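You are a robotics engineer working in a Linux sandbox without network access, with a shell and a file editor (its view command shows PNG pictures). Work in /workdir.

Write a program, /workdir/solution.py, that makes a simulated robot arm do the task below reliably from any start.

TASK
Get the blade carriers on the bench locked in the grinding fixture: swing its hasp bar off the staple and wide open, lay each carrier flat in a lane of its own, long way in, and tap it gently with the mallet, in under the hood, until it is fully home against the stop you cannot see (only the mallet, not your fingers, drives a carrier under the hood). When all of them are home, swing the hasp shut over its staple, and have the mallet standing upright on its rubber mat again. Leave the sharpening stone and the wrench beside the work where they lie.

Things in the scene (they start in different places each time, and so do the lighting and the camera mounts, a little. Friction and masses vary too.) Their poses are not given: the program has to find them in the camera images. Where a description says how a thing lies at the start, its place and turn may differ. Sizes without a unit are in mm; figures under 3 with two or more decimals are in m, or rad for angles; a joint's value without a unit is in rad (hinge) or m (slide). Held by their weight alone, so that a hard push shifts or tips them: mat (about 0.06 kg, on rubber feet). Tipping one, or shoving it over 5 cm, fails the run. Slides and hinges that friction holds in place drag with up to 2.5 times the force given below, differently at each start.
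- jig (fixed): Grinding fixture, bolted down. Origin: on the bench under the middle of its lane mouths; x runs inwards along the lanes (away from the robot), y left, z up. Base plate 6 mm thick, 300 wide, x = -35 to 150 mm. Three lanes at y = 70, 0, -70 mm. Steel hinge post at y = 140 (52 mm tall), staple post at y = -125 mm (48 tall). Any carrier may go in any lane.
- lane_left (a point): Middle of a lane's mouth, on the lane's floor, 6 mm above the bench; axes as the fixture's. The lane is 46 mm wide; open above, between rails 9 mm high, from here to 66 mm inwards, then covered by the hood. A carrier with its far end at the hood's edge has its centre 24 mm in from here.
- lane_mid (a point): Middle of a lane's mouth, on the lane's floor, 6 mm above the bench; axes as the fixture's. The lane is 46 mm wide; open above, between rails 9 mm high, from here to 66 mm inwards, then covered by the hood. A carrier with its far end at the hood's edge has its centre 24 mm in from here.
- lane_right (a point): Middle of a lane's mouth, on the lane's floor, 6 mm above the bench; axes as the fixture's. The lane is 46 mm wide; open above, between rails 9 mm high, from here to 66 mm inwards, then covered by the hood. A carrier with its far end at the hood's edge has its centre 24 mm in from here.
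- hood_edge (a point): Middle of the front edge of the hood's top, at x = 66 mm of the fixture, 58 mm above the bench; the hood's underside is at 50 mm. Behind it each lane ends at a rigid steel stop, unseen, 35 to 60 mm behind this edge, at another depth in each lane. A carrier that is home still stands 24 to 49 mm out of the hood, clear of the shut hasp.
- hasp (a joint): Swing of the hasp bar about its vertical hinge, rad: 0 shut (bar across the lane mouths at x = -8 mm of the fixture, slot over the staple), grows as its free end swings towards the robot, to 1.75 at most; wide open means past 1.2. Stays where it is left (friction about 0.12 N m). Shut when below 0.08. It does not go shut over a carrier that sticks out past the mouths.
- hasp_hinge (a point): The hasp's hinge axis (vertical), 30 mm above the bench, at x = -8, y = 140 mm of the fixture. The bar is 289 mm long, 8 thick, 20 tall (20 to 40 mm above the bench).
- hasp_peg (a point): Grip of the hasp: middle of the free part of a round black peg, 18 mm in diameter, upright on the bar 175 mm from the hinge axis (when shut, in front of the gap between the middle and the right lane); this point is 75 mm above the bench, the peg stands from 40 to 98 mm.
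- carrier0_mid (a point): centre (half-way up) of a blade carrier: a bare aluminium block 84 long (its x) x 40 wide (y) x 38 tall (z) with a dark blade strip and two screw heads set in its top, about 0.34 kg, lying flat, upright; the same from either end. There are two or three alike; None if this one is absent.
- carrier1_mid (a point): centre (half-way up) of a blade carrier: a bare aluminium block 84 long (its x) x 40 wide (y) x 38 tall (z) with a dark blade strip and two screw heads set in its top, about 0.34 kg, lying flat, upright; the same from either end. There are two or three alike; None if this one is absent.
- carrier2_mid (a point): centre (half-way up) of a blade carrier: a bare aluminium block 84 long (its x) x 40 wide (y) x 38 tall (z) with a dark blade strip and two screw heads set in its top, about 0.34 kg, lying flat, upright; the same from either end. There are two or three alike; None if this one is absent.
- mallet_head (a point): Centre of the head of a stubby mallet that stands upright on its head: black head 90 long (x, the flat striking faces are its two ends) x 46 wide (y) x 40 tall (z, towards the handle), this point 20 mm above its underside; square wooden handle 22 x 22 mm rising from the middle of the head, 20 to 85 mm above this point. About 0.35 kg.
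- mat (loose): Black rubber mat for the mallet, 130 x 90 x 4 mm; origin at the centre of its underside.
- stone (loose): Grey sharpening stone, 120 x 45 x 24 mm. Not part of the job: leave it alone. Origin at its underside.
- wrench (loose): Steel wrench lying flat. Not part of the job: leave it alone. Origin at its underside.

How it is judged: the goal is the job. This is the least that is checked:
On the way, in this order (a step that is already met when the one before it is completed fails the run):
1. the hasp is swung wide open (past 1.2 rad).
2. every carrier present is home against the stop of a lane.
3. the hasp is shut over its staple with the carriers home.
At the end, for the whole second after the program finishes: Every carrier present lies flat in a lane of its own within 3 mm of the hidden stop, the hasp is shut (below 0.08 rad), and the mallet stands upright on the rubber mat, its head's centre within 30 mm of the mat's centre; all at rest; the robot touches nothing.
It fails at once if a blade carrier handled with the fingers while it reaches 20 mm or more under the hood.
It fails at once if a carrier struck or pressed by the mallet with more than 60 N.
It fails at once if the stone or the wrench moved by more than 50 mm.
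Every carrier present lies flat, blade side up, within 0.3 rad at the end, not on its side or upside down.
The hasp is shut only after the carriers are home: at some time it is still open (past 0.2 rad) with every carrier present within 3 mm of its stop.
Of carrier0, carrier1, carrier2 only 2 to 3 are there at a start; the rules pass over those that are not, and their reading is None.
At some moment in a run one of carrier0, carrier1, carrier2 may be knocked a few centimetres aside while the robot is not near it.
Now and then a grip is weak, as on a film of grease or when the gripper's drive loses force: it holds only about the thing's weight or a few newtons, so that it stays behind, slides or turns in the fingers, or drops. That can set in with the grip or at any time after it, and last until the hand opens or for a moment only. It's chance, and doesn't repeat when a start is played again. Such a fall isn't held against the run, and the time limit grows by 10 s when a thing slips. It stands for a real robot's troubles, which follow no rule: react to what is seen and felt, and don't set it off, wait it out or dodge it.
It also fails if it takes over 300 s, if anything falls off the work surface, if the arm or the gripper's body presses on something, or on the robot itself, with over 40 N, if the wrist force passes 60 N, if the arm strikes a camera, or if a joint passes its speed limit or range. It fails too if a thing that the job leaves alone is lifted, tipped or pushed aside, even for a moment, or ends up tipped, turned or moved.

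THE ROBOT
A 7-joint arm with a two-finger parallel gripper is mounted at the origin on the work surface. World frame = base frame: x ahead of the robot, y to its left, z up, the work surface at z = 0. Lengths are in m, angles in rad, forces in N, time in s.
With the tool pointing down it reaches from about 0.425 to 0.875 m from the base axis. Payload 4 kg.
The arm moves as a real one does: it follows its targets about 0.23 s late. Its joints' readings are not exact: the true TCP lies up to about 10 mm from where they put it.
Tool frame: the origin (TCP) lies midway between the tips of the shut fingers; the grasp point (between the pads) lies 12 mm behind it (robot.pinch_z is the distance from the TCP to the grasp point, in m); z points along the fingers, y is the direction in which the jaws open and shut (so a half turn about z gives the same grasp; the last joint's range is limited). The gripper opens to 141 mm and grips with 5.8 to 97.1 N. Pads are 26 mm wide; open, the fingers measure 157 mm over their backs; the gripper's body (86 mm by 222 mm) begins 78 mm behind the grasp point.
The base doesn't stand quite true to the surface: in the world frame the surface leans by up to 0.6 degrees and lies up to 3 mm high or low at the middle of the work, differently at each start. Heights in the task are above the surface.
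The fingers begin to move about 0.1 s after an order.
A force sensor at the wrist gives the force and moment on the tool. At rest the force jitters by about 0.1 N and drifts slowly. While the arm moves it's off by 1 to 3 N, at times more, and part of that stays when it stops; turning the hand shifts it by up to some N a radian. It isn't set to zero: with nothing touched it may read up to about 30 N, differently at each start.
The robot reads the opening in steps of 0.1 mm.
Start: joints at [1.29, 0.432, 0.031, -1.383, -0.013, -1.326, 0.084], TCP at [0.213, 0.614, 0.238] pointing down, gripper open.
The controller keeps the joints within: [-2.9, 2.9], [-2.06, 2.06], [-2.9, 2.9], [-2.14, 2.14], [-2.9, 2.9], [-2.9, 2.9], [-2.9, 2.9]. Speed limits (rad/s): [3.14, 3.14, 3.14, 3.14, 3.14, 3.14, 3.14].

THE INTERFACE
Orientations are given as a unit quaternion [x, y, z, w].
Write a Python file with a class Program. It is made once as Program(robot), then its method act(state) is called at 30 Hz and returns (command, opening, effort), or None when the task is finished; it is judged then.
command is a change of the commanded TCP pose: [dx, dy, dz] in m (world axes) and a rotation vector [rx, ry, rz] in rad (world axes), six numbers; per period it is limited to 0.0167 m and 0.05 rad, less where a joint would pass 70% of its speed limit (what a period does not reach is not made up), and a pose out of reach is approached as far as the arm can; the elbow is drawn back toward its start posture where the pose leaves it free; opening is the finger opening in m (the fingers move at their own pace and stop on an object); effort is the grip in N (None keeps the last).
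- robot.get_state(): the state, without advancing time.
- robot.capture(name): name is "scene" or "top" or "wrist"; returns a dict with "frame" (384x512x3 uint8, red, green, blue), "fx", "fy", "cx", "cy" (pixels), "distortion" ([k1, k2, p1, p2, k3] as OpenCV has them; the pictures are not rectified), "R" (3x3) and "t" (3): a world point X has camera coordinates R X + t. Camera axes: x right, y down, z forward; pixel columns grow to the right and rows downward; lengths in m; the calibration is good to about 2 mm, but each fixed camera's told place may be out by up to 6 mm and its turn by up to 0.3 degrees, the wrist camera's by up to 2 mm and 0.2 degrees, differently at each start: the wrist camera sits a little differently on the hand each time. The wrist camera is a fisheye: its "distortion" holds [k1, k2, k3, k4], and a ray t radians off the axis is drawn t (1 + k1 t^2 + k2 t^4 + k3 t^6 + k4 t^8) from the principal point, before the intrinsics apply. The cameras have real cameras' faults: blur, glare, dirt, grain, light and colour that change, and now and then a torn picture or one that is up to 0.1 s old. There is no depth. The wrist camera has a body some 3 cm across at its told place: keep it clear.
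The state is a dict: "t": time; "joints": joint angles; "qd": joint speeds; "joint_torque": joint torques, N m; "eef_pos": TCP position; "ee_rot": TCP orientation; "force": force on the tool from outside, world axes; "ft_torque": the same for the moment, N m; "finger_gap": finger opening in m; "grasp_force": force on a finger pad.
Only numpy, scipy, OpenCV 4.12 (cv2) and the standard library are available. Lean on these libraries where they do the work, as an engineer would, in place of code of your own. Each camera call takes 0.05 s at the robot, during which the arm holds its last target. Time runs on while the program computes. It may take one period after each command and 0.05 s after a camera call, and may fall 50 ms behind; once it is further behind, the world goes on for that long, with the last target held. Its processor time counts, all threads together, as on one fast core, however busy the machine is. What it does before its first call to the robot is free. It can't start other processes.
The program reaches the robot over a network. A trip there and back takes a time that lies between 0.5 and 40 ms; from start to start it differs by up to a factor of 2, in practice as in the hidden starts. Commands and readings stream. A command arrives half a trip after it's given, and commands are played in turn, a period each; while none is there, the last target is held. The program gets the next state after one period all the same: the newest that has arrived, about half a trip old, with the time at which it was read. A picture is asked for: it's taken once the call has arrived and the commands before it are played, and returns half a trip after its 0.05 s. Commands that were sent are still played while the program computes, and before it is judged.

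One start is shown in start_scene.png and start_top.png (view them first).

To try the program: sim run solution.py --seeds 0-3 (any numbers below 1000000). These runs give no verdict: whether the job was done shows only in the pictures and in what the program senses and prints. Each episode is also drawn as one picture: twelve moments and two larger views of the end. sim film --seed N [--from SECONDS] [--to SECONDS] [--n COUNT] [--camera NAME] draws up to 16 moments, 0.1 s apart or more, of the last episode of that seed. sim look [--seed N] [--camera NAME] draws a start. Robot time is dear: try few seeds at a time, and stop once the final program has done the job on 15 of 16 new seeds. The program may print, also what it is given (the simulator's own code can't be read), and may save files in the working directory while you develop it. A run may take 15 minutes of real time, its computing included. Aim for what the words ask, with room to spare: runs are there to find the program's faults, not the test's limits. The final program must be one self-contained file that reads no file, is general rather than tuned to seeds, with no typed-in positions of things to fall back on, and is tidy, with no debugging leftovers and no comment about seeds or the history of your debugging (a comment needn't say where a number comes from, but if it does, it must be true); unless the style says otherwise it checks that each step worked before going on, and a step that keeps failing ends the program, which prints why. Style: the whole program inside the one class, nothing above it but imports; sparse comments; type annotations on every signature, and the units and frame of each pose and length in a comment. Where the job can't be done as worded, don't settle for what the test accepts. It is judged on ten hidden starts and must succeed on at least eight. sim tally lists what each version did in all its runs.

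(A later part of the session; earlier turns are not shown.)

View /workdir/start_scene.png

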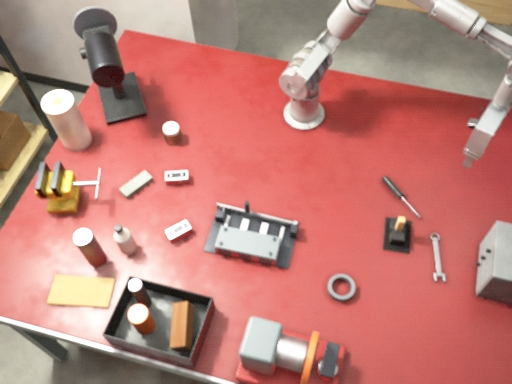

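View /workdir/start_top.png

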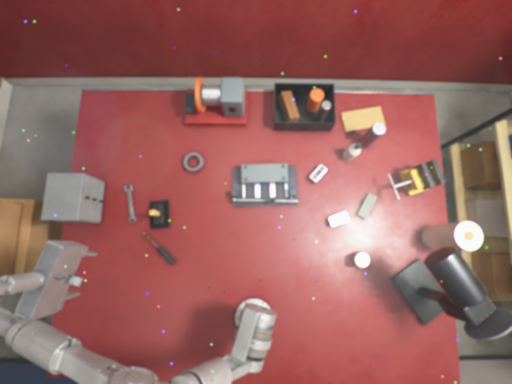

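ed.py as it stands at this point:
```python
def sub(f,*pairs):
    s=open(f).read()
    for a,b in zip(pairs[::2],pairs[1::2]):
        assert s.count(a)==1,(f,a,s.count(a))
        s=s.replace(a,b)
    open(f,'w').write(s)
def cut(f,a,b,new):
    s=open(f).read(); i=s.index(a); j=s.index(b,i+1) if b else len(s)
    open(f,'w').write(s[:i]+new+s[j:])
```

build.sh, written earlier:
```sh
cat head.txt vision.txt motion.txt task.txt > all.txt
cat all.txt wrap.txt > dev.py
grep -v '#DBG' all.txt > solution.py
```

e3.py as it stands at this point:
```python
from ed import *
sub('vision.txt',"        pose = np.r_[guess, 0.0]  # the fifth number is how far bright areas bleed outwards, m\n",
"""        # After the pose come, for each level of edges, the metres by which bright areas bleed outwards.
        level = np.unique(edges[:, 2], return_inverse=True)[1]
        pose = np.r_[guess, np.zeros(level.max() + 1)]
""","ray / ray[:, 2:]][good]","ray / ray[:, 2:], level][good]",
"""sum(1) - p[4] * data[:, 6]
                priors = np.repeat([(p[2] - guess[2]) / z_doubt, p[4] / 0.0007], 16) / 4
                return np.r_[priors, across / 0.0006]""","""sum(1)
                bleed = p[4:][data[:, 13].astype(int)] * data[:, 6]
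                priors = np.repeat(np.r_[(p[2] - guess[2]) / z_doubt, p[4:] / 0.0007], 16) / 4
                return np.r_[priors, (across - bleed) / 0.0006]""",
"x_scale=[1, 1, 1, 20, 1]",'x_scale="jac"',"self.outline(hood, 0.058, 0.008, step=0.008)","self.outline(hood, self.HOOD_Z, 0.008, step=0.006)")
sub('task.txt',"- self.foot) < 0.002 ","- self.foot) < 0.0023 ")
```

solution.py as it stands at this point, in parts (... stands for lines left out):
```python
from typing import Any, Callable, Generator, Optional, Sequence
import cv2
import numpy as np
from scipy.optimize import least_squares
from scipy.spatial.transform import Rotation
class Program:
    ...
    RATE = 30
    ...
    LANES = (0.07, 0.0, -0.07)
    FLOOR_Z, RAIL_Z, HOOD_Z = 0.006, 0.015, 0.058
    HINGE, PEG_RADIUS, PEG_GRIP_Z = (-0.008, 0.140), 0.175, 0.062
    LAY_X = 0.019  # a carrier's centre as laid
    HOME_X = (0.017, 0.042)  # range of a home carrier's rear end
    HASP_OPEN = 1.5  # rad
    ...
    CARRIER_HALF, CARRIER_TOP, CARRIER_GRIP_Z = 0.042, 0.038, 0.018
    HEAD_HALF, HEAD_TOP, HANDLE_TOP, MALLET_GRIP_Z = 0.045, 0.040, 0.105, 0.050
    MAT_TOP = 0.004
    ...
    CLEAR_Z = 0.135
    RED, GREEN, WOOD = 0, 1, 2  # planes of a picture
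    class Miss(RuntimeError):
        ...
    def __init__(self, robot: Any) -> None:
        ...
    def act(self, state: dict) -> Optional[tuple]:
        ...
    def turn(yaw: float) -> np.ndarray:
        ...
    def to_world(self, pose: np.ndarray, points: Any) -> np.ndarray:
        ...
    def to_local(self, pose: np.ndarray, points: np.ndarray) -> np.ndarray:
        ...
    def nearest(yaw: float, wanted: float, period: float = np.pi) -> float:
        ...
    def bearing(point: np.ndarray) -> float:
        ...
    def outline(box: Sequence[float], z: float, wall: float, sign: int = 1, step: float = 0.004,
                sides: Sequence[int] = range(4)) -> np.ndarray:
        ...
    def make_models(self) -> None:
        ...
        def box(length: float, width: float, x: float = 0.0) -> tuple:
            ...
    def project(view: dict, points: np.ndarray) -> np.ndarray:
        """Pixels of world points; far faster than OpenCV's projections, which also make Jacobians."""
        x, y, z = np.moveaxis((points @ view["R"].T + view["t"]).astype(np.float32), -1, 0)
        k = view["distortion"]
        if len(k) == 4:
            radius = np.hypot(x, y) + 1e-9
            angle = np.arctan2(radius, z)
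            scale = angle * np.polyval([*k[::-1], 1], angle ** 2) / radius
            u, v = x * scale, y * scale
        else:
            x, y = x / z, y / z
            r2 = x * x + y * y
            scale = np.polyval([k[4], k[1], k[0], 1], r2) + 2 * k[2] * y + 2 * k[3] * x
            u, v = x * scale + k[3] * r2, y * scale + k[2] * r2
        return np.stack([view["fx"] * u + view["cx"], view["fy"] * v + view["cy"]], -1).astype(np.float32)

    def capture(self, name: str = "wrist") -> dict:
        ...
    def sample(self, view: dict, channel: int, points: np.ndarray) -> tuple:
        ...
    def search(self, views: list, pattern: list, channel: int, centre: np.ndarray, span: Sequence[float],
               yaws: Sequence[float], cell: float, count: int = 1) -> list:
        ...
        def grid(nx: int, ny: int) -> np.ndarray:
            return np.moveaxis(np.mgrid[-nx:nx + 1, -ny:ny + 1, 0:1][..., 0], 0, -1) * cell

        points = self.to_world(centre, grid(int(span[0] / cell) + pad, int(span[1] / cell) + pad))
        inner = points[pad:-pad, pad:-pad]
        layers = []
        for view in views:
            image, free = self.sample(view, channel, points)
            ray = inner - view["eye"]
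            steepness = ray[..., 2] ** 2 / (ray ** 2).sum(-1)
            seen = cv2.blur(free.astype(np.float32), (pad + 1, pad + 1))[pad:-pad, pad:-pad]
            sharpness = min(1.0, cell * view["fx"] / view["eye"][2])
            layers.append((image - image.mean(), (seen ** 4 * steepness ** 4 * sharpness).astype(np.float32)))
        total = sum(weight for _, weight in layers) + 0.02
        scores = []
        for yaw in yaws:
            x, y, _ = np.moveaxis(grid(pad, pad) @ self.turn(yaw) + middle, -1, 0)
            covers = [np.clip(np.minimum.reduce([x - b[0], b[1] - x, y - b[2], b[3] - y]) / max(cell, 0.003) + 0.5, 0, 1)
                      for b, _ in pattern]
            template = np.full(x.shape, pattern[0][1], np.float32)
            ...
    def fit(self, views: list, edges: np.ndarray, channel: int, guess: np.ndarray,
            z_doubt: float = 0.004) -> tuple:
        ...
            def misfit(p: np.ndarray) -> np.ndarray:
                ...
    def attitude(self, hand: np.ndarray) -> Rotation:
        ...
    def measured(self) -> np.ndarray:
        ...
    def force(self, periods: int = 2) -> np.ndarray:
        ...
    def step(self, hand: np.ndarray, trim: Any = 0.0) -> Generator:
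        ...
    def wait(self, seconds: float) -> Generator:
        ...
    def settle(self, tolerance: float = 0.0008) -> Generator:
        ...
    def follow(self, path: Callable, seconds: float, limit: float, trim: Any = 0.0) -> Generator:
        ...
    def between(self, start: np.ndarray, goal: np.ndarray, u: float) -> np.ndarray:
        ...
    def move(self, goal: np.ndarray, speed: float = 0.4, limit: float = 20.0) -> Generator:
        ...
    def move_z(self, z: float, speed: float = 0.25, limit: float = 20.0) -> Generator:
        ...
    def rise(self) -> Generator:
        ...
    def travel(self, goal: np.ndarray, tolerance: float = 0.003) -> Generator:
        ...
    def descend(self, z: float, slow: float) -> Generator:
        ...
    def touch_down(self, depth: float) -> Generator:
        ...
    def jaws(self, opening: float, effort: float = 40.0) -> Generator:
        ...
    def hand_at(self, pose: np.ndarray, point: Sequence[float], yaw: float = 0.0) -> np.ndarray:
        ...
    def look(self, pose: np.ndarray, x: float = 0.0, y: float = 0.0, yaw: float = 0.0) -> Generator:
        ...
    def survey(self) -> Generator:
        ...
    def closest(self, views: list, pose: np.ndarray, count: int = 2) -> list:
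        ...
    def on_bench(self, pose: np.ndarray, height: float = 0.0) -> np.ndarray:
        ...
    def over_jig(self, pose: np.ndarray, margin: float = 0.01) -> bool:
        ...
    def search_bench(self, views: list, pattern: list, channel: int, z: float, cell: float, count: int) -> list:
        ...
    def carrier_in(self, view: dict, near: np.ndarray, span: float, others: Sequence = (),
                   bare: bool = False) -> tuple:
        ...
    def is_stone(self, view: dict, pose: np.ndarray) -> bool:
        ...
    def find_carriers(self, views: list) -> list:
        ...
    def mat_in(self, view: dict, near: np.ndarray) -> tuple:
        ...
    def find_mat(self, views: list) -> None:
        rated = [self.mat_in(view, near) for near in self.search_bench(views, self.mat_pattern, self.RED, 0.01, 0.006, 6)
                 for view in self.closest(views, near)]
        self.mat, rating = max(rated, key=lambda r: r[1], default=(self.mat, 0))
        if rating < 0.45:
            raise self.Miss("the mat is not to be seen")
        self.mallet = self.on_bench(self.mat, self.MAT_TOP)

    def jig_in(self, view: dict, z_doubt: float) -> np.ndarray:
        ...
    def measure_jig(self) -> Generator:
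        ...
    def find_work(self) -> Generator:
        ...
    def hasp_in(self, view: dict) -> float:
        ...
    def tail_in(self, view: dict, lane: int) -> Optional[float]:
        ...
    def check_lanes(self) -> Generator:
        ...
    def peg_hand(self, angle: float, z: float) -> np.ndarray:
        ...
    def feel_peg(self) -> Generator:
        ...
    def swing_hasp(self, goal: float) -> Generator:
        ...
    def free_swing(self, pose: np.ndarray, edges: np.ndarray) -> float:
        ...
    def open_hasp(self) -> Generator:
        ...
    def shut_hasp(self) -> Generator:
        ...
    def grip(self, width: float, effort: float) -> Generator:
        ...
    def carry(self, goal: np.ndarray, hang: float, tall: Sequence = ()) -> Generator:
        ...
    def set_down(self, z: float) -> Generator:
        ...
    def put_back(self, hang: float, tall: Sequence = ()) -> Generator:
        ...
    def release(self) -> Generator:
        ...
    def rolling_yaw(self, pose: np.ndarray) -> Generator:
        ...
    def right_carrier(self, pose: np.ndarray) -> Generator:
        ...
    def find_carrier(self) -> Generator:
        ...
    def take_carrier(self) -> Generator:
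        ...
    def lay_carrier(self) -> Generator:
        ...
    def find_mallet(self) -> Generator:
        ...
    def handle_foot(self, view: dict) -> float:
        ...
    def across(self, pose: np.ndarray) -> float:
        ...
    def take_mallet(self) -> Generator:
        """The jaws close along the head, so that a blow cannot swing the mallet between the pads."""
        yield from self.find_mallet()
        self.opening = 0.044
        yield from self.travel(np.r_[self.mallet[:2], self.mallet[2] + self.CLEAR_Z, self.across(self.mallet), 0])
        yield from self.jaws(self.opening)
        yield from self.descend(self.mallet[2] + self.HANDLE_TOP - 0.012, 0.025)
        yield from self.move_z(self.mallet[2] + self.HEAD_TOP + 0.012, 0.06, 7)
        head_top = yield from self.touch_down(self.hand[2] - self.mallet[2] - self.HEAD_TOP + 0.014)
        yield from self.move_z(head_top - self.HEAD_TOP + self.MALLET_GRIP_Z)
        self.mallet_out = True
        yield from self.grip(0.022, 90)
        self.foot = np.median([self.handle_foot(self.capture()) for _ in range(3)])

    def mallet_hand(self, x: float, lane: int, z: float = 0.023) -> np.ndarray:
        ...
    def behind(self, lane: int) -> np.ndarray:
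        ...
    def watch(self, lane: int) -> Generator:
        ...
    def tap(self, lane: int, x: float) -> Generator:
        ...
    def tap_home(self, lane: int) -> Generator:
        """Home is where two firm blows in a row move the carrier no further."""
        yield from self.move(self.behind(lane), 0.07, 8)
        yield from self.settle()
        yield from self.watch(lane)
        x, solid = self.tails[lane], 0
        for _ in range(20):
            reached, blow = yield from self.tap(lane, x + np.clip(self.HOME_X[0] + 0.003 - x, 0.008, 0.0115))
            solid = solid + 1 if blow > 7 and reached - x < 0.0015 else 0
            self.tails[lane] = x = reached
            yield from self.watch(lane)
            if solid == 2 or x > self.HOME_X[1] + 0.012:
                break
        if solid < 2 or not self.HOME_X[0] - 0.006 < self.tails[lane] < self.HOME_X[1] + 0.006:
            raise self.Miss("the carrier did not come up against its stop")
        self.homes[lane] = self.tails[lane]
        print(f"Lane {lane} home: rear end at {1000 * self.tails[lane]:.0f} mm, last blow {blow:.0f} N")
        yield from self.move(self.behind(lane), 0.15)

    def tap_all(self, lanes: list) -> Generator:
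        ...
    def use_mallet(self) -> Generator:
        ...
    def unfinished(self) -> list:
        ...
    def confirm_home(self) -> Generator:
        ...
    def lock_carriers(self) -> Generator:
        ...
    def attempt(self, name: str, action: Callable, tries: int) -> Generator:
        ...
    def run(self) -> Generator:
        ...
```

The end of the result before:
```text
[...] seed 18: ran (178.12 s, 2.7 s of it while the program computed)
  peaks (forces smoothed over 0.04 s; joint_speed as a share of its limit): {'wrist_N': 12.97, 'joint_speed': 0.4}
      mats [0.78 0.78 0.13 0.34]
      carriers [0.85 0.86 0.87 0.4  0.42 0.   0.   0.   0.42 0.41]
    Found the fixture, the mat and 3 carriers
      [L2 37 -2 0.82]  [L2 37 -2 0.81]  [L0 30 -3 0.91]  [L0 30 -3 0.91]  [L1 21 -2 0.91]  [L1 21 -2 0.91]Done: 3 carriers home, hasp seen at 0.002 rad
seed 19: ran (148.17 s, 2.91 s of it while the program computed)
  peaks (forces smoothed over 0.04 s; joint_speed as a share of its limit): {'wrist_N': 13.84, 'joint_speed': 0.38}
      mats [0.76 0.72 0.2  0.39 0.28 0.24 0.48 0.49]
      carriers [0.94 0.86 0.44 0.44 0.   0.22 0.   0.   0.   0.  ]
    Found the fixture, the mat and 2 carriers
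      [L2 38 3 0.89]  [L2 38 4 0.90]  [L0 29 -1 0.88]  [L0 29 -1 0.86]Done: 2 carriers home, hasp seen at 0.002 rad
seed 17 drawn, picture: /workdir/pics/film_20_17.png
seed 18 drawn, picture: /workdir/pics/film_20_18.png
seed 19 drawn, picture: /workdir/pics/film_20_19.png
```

```bash
cd /workdir; cat > e9.py <<'E'
from ed import *
sub('task.txt',"        self.opening = 0.044\n","        self.opening = 0.056  # wider than the head, so the fingertips meet it only along its length\n",
'''        head_top = yield from self.touch_down(self.hand[2] - self.mallet[2] - self.HEAD_TOP + 0.014)
''','''        try:
            head_top = yield from self.touch_down(self.hand[2] - self.mallet[2] - self.HEAD_TOP + 0.017)
        except self.Miss:
            self.mallet[3] += np.pi / 2
            raise self.Miss("the mallet's head does not lie along the jaws") from None
''','''        if solid < 2 or not self.HOME_X[0] - 0.006 < self.tails[lane] < self.HOME_X[1] + 0.006:
''','''        tail = self.tails[lane]
        if solid < 2 or abs(tail - x) > 0.01 or not self.HOME_X[0] - 0.006 < tail < self.HOME_X[1] + 0.006:
''',"self.homes[lane] = self.tails[lane]","self.homes[lane] = tail","{1000 * self.tails[lane]:.0f} mm","{1000 * tail:.0f} mm",
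'''        rated = [self.mat_in(view, near) for near in self.search_bench(views, self.mat_pattern, self.RED, 0.01, 0.006, 6)
                 for view in self.closest(views, near)]
''','''        spots = self.search_bench(views, self.mat_pattern, self.RED, 0.01, 0.006, 6)
        rated = [self.mat_in(view, near) for near in spots for view in self.closest(views, near)]
''')
sub('vision.txt','''"""Pixels of world points; far faster than OpenCV's projections, which also make Jacobians."""''','''"""Pixels of an array of world points, without the Jacobians that OpenCV would also compute."""''',
'''            covers = [np.clip(np.minimum.reduce([x - b[0], b[1] - x, y - b[2], b[3] - y]) / max(cell, 0.003) + 0.5, 0, 1)
                      for b, _ in pattern]
''','''            depths = np.array([np.minimum.reduce([x - b[0], b[1] - x, y - b[2], b[3] - y]) for b, _ in pattern])
            covers = np.clip(depths / max(cell, 0.003) + 0.5, 0, 1)
''')
E
python3 e9.py; sh build.sh; wc solution.py; awk 'length>120' solution.py; cat solution.py | sed -n '1,75p;245,520p'
```

```bash
cd /workdir; sim run solution.py --seeds 100-103 | tee f1.txt
```

```text
  933  5917 51060 solution.py
from typing import Any, Callable, Generator, Optional, Sequence

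import cv2
import numpy as np
from scipy.optimize import least_squares
from scipy.spatial.transform import Rotation


class Program:
    """Opens the hasp, lays the carriers in the lanes, taps them home and shuts the hasp.

    Units: m, rad, N, s. Everything is in the world frame unless a comment names another.
    A thing's pose is [x, y, z, yaw] of its origin, which lies on its underside.
    A hand pose is [x, y, z, yaw, pitch] of the TCP; yaw is the heading of the tool's x axis (the
    camera's side), pitch a turn about the jaw axis, 0 for straight down.
    Methods that move the robot are generators that yield one command per period.
    """

    RATE = 30
    # Fixture frame, m.
    LANES = (0.07, 0.0, -0.07)
    FLOOR_Z, RAIL_Z, HOOD_Z = 0.006, 0.015, 0.058
    HINGE, PEG_RADIUS, PEG_GRIP_Z = (-0.008, 0.140), 0.175, 0.062
    LAY_X = 0.019  # a carrier's centre as laid
    HOME_X = (0.017, 0.042)  # range of a home carrier's rear end
    HASP_OPEN = 1.5  # rad
    # Each thing's own frame, m; a GRIP_Z is the TCP's height.
    CARRIER_HALF, CARRIER_TOP, CARRIER_GRIP_Z = 0.042, 0.038, 0.018
    HEAD_HALF, HEAD_TOP, HANDLE_TOP, MALLET_GRIP_Z = 0.045, 0.040, 0.105, 0.050
    MAT_TOP = 0.004
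    # TCP height above the bench at which empty fingers clear all the work, m.
    CLEAR_Z = 0.135
    RED, GREEN, WOOD = 0, 1, 2  # planes of a picture

    class Miss(RuntimeError):
        """A step did not work; it may be tried again."""

    def __init__(self, robot: Any) -> None:
        cv2.setNumThreads(1)
        self.robot = robot
        self.make_models()
        self.state: dict = {}
        self.forces: list = []
        self.hand = np.zeros(5)  # commanded hand pose
        self.opening, self.effort = 0.14, 40.0
        self.jig, self.mat, self.mallet = np.zeros(4), np.zeros(4), np.zeros(4)
        self.hasp = 0.0  # rad
        self.known = 2  # number of carriers there are for certain
        self.loose: list = []  # poses of the carriers still to be laid
        self.fallen = False  # whether the first of them may have tipped
        self.tails: dict = {}  # lane: x of its carrier's rear end, fixture frame
        self.homes: dict = {}  # lane: the same, as seen with the carrier against its stop
        self.mallet_out = False
        self.foot = 0.0  # handle_foot as seen on gripping the mallet
        self.load = 0.0  # width of what the fingers carry, m
        self.last_felt = np.zeros(5)  # hand pose at which the pads last pressed on the load
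        self.origin = np.zeros(5)  # hand pose at which the load was taken
        self.lens = np.zeros(3)  # wrist camera's place, tool frame
        self.lens_error = np.zeros(3)  # its told place minus its true one, tool frame
        self.job = self.run()

    def act(self, state: dict) -> Optional[tuple]:
        self.state = state
        self.forces.append(np.array(state["force"]))
        try:
            return next(self.job, None)
        except RuntimeError as error:
            print(f"Stopped at {state['t']:.0f} s: {error}")
            return None

    # ---------------------------------------------------------------- geometry

    @staticmethod
    def turn(yaw: float) -> np.ndarray:
        c, s = np.cos(yaw), np.sin(yaw)
            parts = []
            for view in views:
                points, normals = self.to_world(pose, edges[:, :3]), edges[:, 3:6] @ self.turn(pose[3]).T
                values, free = self.sample(view, channel, points[:, None] + normals[:, None] * offsets[:, None])
                drop = cv2.blur(values[:, :-8] - values[:, 8:], (5, 1)) * edges[:, 6:7]
                peak, ray = drop.argmax(1), view["eye"] - points
                wall_seen = (ray * normals).sum(1) / ray[:, 2] * edges[:, 7]
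                usable = free.all(1) & (wall_seen < 0.0013)
                good = usable & (drop.max(1) > 3) & (peak > 0) & (peak < drop.shape[1] - 1)
                hits = points + normals * offsets[peak + 4, None]
                parts.append(np.c_[edges[:, :7], hits, ray / ray[:, 2:], level][good])
            data = np.vstack(parts)
            if good.sum() < 10:
                return guess, 0.0

            def misfit(p: np.ndarray) -> np.ndarray:
                model = self.to_world(p, data[:, :3])
                seen = data[:, 7:10] + data[:, 10:13] * (model[:, 2:] - data[:, 9:10])
                across = ((seen - model) @ self.turn(p[3]) * data[:, 3:6]).sum(1)
                bleed = p[4:][data[:, 13].astype(int)] * data[:, 6]
                priors = np.repeat(np.r_[(p[2] - guess[2]) / z_doubt, p[4:] / 0.0007], 16) / 4
                return np.r_[priors, (across - bleed) / 0.0006]

            result = least_squares(misfit, pose, loss="cauchy", x_scale="jac", ftol=1e-4,
                                   f_scale=reach / 0.003, max_nfev=25)
            pose = result.x
            share = float((np.abs(result.fun[-good.sum():]) < 1.7).sum() / usable.sum())
        return pose[:4], share

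    # ---------------------------------------------------------------- motion

    def attitude(self, hand: np.ndarray) -> Rotation:
        """Tool orientation; close to the base it leans, as the elbow cannot fold any further."""
        wrist_reach, wrist_to_tcp, shoulder_z = 0.405, 0.345, 0.36  # m
        least = np.sqrt(max(wrist_reach ** 2 - (hand[2] + wrist_to_tcp - shoulder_z) ** 2, 0))
        lean = max(least - np.hypot(*hand[:2]), 0) / wrist_to_tcp
        return (Rotation.from_rotvec(lean * self.turn(self.bearing(hand))[:, 1])
                * Rotation.from_euler("ZYX", [hand[3], hand[4], np.pi]))

    def measured(self) -> np.ndarray:
        jaws = Rotation.from_quat(self.state["ee_rot"]).apply([0, 1, 0])
        yaw = self.nearest(self.bearing(jaws) + np.pi / 2, self.hand[3], 2 * np.pi)
        return np.r_[self.state["eef_pos"], yaw, self.hand[4]]

    def force(self, periods: int = 2) -> np.ndarray:
        return np.mean(self.forces[-periods:], axis=0)

    def step(self, hand: np.ndarray, trim: Any = 0.0) -> Generator:
        """One period; on the world axes marked in trim the tracking error is fed back."""
        shift = hand[:3] - self.hand[:3] + 0.07 * np.multiply(trim, hand[:3] - self.state["eef_pos"])
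        spin = (self.attitude(hand) * self.attitude(self.hand).inv()).as_rotvec()
        self.hand = np.array(hand)
        yield np.r_[shift, spin], self.opening, self.effort
        if self.load and self.state["grasp_force"] > 1:
            self.last_felt = self.measured()
        if self.load and self.state["finger_gap"] < self.load - 0.006:
            self.load = 0.0
            raise self.Miss("the load fell from the fingers")

    def wait(self, seconds: float) -> Generator:
        for _ in range(round(seconds * self.RATE)):
            yield from self.step(self.hand)

    def settle(self, tolerance: float = 0.0008) -> Generator:
        yield from self.wait(0.35)
        for _ in range(self.RATE):
            yield from self.step(self.hand, 1.0)
            if np.linalg.norm(self.hand[:3] - self.state["eef_pos"]) < tolerance:
                break

    def follow(self, path: Callable, seconds: float, limit: float, trim: Any = 0.0) -> Generator:
        """Runs along path(0..1); gives False, backed off, if the force changes by more than limit."""
        zero = self.force(4)
        trail = [self.hand]
        for u in np.linspace(0, 1, 2 + int(seconds * self.RATE))[1:]:
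            yield from self.step(path(u * u * (3 - 2 * u)), trim)
            if np.linalg.norm(self.force() - zero) > limit:
                back = trail[-14:][0]
                periods = int(np.max(np.abs(back - self.hand) / (0.009, 0.009, 0.009, 0.03, 0.03))) + 1
                for hand in np.linspace(self.hand, back, periods + 1)[1:]:
                    yield from self.step(hand)
                return False
            trail.append(self.hand)
        return True

    def between(self, start: np.ndarray, goal: np.ndarray, u: float) -> np.ndarray:
        """Hand pose a share u of the way: straight if the goal is near, else round the base."""
        hand = start + u * (goal - start)
        if np.linalg.norm(goal[:2] - start[:2]) > 0.15:
            bearing = (1 - u) * self.bearing(start) + u * self.bearing(goal)
            hand[:2] = self.turn(bearing)[:2, 0] * ((1 - u) * np.hypot(*start[:2]) + u * np.hypot(*goal[:2]))
        return hand

    def move(self, goal: np.ndarray, speed: float = 0.4, limit: float = 20.0) -> Generator:
        """To the hand pose goal; speed is the peak, m/s, and limit as for follow."""
        start, change = self.hand, goal - self.hand
        distance = np.linalg.norm(change[:3])
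        seconds = max(1.5 * distance / speed, 1.25 * np.linalg.norm(change[3:]), np.sqrt(6 * distance))
        vertical = np.hypot(*change[:2]) < 0.001
        return (yield from self.follow(lambda u: self.between(start, goal, u), seconds, limit, (vertical, vertical, 0)))

    def move_z(self, z: float, speed: float = 0.25, limit: float = 20.0) -> Generator:
        return (yield from self.move(np.r_[self.hand[:2], z, self.hand[3:]], speed, limit))

    def rise(self) -> Generator:
        if self.hand[2] < self.jig[2] + self.CLEAR_Z - 0.015:
            yield from self.move_z(self.jig[2] + self.CLEAR_Z)

    def travel(self, goal: np.ndarray, tolerance: float = 0.003) -> Generator:
        if not (yield from self.move(goal)):
            raise self.Miss("the hand ran into something")
        yield from self.settle(tolerance)

    def descend(self, z: float, slow: float) -> Generator:
        """Down to TCP height z, with care over the last stretch of length slow."""
        if self.hand[2] > z + slow + 0.005:
            yield from self.move_z(z + slow, 0.15, 8)
        if not (yield from self.move_z(z, 0.04, 6)):
            raise self.Miss("the hand came down on something")

    def touch_down(self, depth: float) -> Generator:
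        """Creeps down by at most depth until it feels a support; gives the TCP's height there."""
        yield from self.settle(0.0006)
        zero = self.force(5)[2]
        creep = np.array([0, 0, 0.008 / self.RATE, 0, 0])
        for _ in range(int(depth / creep[2])):
            yield from self.step(self.hand - creep, (1, 1, 0))
            if self.force()[2] - zero > 3.5:
                rest = self.state["eef_pos"][2]
                yield from self.step(np.r_[self.hand[:2], rest, self.hand[3:]])
                yield from self.wait(0.2)
                return rest
        raise self.Miss("no support was felt below the hand")

    def jaws(self, opening: float, effort: float = 40.0) -> Generator:
        self.opening, self.effort = opening, effort
        yield from self.wait(0.25)
        for _ in range(20):
            gap = self.state["finger_gap"]
            yield from self.wait(0.13)
            if abs(self.state["finger_gap"] - gap) < 0.0003:
                break

    def hand_at(self, pose: np.ndarray, point: Sequence[float], yaw: float = 0.0) -> np.ndarray:
        """Hand pose for a point and a yaw given in the frame of pose."""
        return np.r_[self.to_world(pose, point), pose[3] + yaw, 0]

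    def look(self, pose: np.ndarray, x: float = 0.0, y: float = 0.0, yaw: float = 0.0) -> Generator:
        """A picture from straight above the point (x, y), with the hand at yaw, all in pose's frame."""
        goal = self.hand_at(self.hand_at(pose, (x, y, 0), yaw), (-self.lens[0], self.lens[1], 0))
        goal[2] = self.jig[2] + self.CLEAR_Z
        yield from self.rise()
        self.opening = 0.14
        yield from self.travel(goal)
        return self.capture()

    # ---------------------------------------------------------------- finding things

    def survey(self) -> Generator:
        views = [self.capture("top"), self.capture("scene")]
        self.opening = 0.14
        for bearing in np.linspace(0.85, -0.85, 5) * np.sign(self.hand[1]):
            yield from self.travel(self.hand_at(np.array([0, 0, 0, bearing]), (0.45, 0, 0.21)))
            views.append(self.capture())
        return views

    def closest(self, views: list, pose: np.ndarray, count: int = 2) -> list:
        return sorted(views, key=lambda view: np.linalg.norm(view["eye"] - pose[:3]))[:count]

    def on_bench(self, pose: np.ndarray, height: float = 0.0) -> np.ndarray:
        """pose at a height above the bench, turned by a half turn if it then faces away from the base."""
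        return np.r_[pose[:2], self.jig[2] + height, self.nearest(pose[3], self.bearing(pose))]

    def over_jig(self, pose: np.ndarray, margin: float = 0.01) -> bool:
        x, y, _ = self.to_local(self.jig, pose[:3])
        return -0.035 - margin < x < 0.15 + margin and abs(y) < 0.15 + margin

    def search_bench(self, views: list, pattern: list, channel: int, z: float, cell: float, count: int) -> list:
        found = self.search(views, pattern, channel, np.array([0.48, 0, z, 0]), (0.32, 0.66),
                            np.arange(18) * np.pi / 18, cell, count)
        return [pose for score, pose in found
                if score > 0.25 and 0.33 < np.hypot(*pose[:2]) < 0.86 and not self.over_jig(pose)]

    def carrier_in(self, view: dict, near: np.ndarray, span: float, others: Sequence = (),
                   bare: bool = False) -> tuple:
        """Pose and rating (0 to 1) of the likeliest carrier, but for others, within span of near.

        With bare, one that shows a plain face and not its blade.
        """
        pattern, edges = (self.bare_pattern, self.bare_edges) if bare else (self.carrier_pattern, self.carrier_edges)
        rated = [(near, 0.0)]
        for height in (0, 0.018, 0.038, self.HOOD_Z) if self.over_jig(near, span / 2) else (0,):
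            for score, pose in self.search([view], pattern, self.GREEN, self.on_bench(near, height + self.CARRIER_TOP),
                                           (span, span), np.arange(24) * np.pi / 24, 0.002, 2 + len(others)):
                taken = any(np.linalg.norm(pose[:2] - other[:2]) < 0.03 for other in others)
                if score > 0.4 and not taken and (height == 0 or self.over_jig(pose, 0.03)):
                    pose, share = self.fit([view], edges, self.GREEN, self.on_bench(pose, height))
                    rated.append((pose, (score + share) / 2))
        return max(rated, key=lambda r: r[1])

    def is_stone(self, view: dict, pose: np.ndarray) -> bool:
        stone, block = (self.search([view], pattern, self.GREEN, pose + (0, 0, top, 0), (0.03, 0.01),
                                    (-0.06, 0, 0.06), 0.002)[0][0]
                        for pattern, top in ((self.stone_pattern, 0.024), (self.bare_pattern, self.CARRIER_TOP)))
        return stone > block

    def find_carriers(self, views: list) -> list:
        spots = self.search_bench(views, self.carrier_pattern, self.GREEN, self.CARRIER_TOP, 0.004, 14)
        rated = [max((self.carrier_in(view, pose, 0.014) for view in self.closest(views, pose, 3)),
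                     key=lambda r: r[1]) for pose in spots]
        return [pose for pose, rating in sorted(rated, key=lambda r: -r[1])[:3] if rating > 0.62]

    def mat_in(self, view: dict, near: np.ndarray) -> tuple:
        """Pose and rating (0 to 1) of the mat; the mallet on it can mislead the search, hence several fits."""
        score, pose = self.search([view], self.mat_pattern, self.RED, self.on_bench(near, self.MAT_TOP),
                                  (0.025, 0.025), np.linspace(-0.25, 0.25, 11), 0.003)[0]
        starts = [self.on_bench(self.hand_at(pose, (x, y, 0)))
                  for x, y in ((0, 0), (0.01, 0), (-0.01, 0), (0, 0.01), (0, -0.01))]
        pose, share = max((self.fit([view], self.mat_edges, self.RED, start) for start in starts), key=lambda r: r[1])
        return self.on_bench(pose), (score + share) / 2

    def find_mat(self, views: list) -> None:
        spots = self.search_bench(views, self.mat_pattern, self.RED, 0.01, 0.006, 6)
        rated = [self.mat_in(view, near) for near in spots for view in self.closest(views, near)]
        self.mat, rating = max(rated, key=lambda r: r[1], default=(self.mat, 0))
        if rating < 0.45:
            raise self.Miss("the mat is not to be seen")
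        self.mallet = self.on_bench(self.mat, self.MAT_TOP)

    def jig_in(self, view: dict, z_doubt: float) -> np.ndarray:
        _, near = self.search([view], self.rail_pattern, self.GREEN, self.hand_at(self.jig, (0.03, 0, self.RAIL_Z)),
                              (0, 0.025), np.linspace(-0.09, 0.09, 13), 0.002)[0]
        fits = [self.fit([view], self.jig_edges, self.GREEN, self.on_bench(self.hand_at(near, (x, 0, 0))), z_doubt)
                for x in np.linspace(-0.021, 0.021, 7)]
        pose, share = max(fits, key=lambda r: r[1])
        if share < 0.4:
            raise self.Miss("the fixture is not to be seen")
        return pose

    def measure_jig(self) -> Generator:
        """Height by touching the hood; place, and the camera's own offset, from two sides."""
        first = yield from self.look(self.jig, 0.03)
        self.jig = self.jig_in(first, 0.015)
        self.opening = 0.0
        yield from self.travel(self.hand_at(self.jig, (0.095, 0, 0.1)))
        yield from self.jaws(0.002)
        yield from self.descend(self.jig[2] + self.HOOD_Z + 0.015, 0.03)
        self.jig[2] = (yield from self.touch_down(0.03)) - self.HOOD_Z
        second = yield from self.look(self.jig, 0.03, 0, np.pi / 2)
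        front, side = self.jig_in(first, 0.005), self.jig_in(second, 0.005)
        error = np.linalg.solve((self.turn(np.pi / 2) - np.eye(3))[:2, :2], self.to_local(front, side[:3])[:2])
        if np.linalg.norm(error) > 0.007 or abs(front[3] - side[3]) > 0.03:
            raise self.Miss("two views of the fixture disagree")
        self.jig = np.r_[front[:2], self.jig[2], front[3]]
        self.hasp = self.hasp_in(first)
        self.jig[:3] = self.to_world(self.jig, (*-error, 0))
        self.lens_error += (error[0], -error[1], 0)

    def find_work(self) -> Generator:
        views = yield from self.survey()
        _, pose = self.search(views, self.jig_pattern, self.GREEN, np.array([0.62, 0, 0.02, 0]), (0.2, 0.3),
                              np.linspace(-0.6, 0.6, 25), 0.004)[0]
        self.jig = self.on_bench(pose)
        self.find_mat(views)
        self.loose = self.find_carriers(views)
        if len(self.loose) < 2:
            raise self.Miss("fewer than two carriers are to be seen")
        yield from self.measure_jig()
        print(f"Found the fixture, the mat and {len(self.loose)} carriers")

    def hasp_in(self, view: dict) -> float:
        """Angle of the nearly shut hasp, rad: the ray from the hinge that runs along a bright ridge."""
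        angles = np.arange(-0.03, 0.6, 0.004)
        radii = np.linspace(0.06, 0.28, 45)
        ridges = []
        for angle in angles:
```

```text
seed 100: ran (180.61 s, 2.03 s of it while the program computed)
  peaks (forces smoothed over 0.04 s; joint_speed as a share of its limit): {'wrist_N': 11.98, 'joint_speed': 0.38}
  printed:
    Found the fixture, the mat and 3 carriers
    Hasp swung to 1.50 rad
    Carrier laid in lane 0
    Carrier laid in lane 1
    Carrier laid in lane 2
    Lane 0 home: rear end at 30 mm, last blow 11 N
    Lane 1 home: rear end at 22 mm, last blow 11 N
    Lane 2 home: rear end at 37 mm, last blow 10 N
    Mallet stands 0 mm from the middle of its mat
    Hasp swung to -0.01 rad
    Done: 3 carriers home, hasp seen at 0.002 rad
seed 101: ran (158.46 s, 3.65 s of it while the program computed)
  peaks (forces smoothed over 0.04 s; joint_speed as a share of its limit): {'wrist_N': 12.46, 'joint_speed': 0.44}
  printed:
    Found the fixture, the mat and 2 carriers
    Hasp swung to 1.37 rad
    Carrier laid in lane 0
    Carrier laid in lane 2
    Lane 0 home: rear end at 30 mm, last blow 9 N
    Lane 2 home: rear end at 37 mm, last blow 10 N
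    Mallet stands 1 mm from the middle of its mat
    Hasp swung to -0.00 rad
    Done: 2 carriers home, hasp seen at 0.002 rad
seed 102: ran (152.16 s, 2.81 s of it while the program computed)
  peaks (forces smoothed over 0.04 s; joint_speed as a share of its limit): {'wrist_N': 14.94, 'joint_speed': 0.44}
  printed:
    Found the fixture, the mat and 2 carriers
    Hasp swung to 1.31 rad
    Carrier laid in lane 0
    Hasp swung to 1.50 rad
    Carrier laid in lane 1
    Lane 0 home: rear end at 30 mm, last blow 11 N
    Lane 1 home: rear end at 21 mm, last blow 11 N
    Mallet stands 0 mm from the middle of its mat
    Hasp swung to -0.00 rad
    Done: 2 carriers home, hasp seen at -0.002 rad
seed 103: ran (184.68 s, 1.84 s of it while the program computed)
  peaks (forces smoothed over 0.04 s; joint_speed as a share of its limit): {'wrist_N': 10.43, 'joint_speed': 0.38}
  printed:
    Found the fixture, the mat and 2 carriers
    Hasp swung to 0.60 rad
    Carrier laid in lane 2
    Hasp swung to 1.50 rad
    At 65 s, locking the carriers in: the grip is weak
    At 76 s, locking the carriers in: the grip is weak
    Carrier laid in lane 0
    Lane 0 home: rear end at 30 mm, last blow 10 N
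    Lane 2 home: rear end at 37 mm, last blow 8 N
    Mallet stands 0 mm from the middle of its mat
    Hasp swung to -0.01 rad
    Done: 2 carriers home, hasp seen at -0.002 rad
seed 100 drawn, picture: /workdir/pics/film_24_100.png
seed 101 drawn, picture: /workdir/pics/film_24_101.png
seed 102 drawn, picture: /workdir/pics/film_24_102.png
seed 103 drawn, picture: /workdir/pics/film_24_103.png
4 run
```

View /workdir/pics/film_24_103.png

```bash
cd /workdir; sim film --seed 103 --from 24 --to 36 --n 6 --camera top
```

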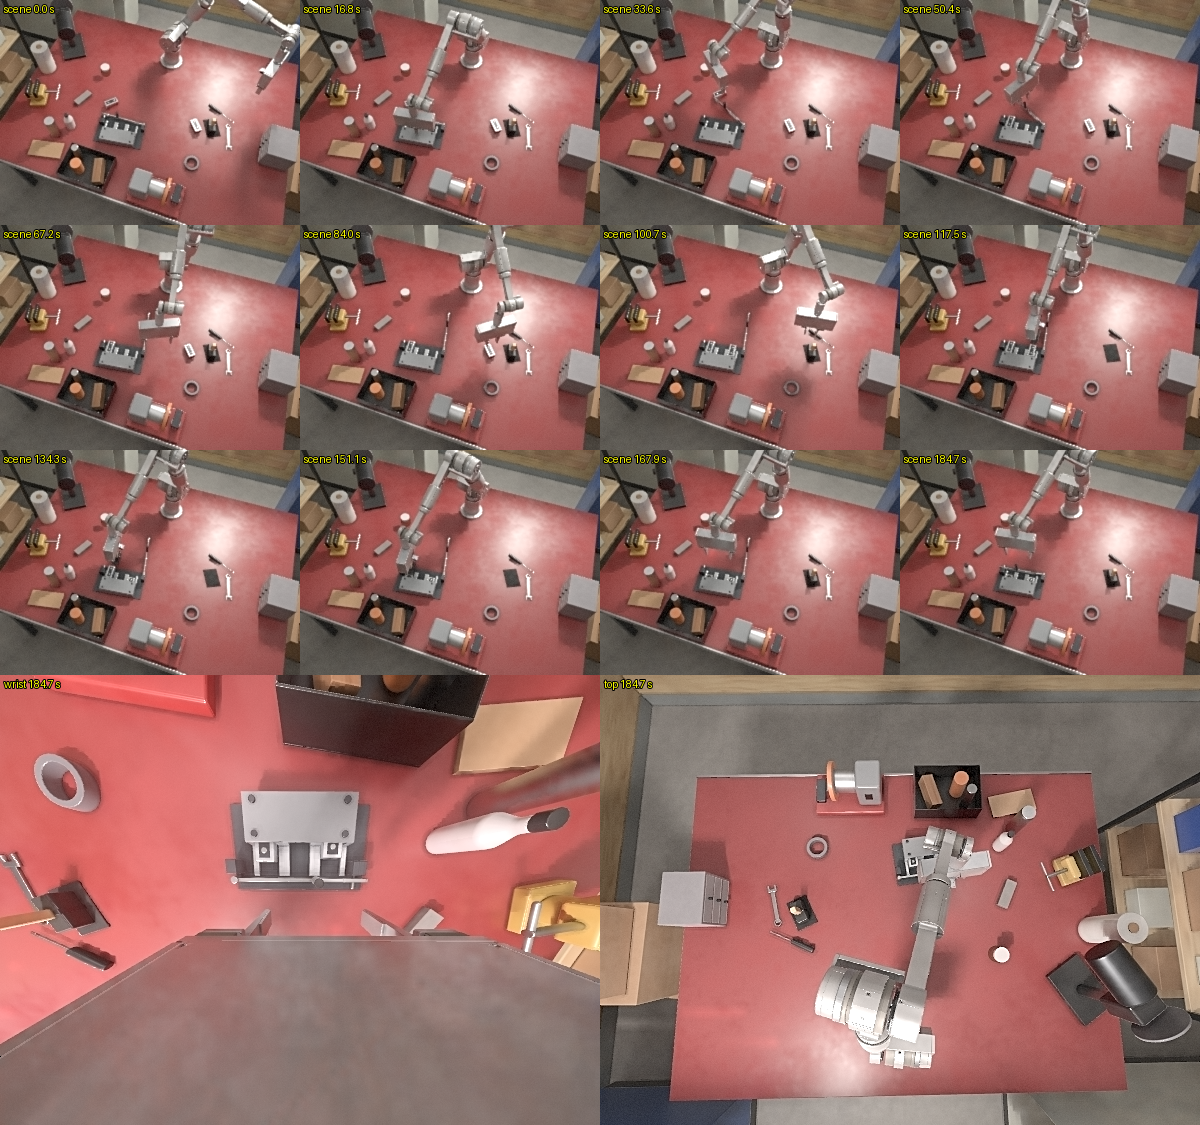

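```text
picture: /workdir/pics/part_0_103.png
```

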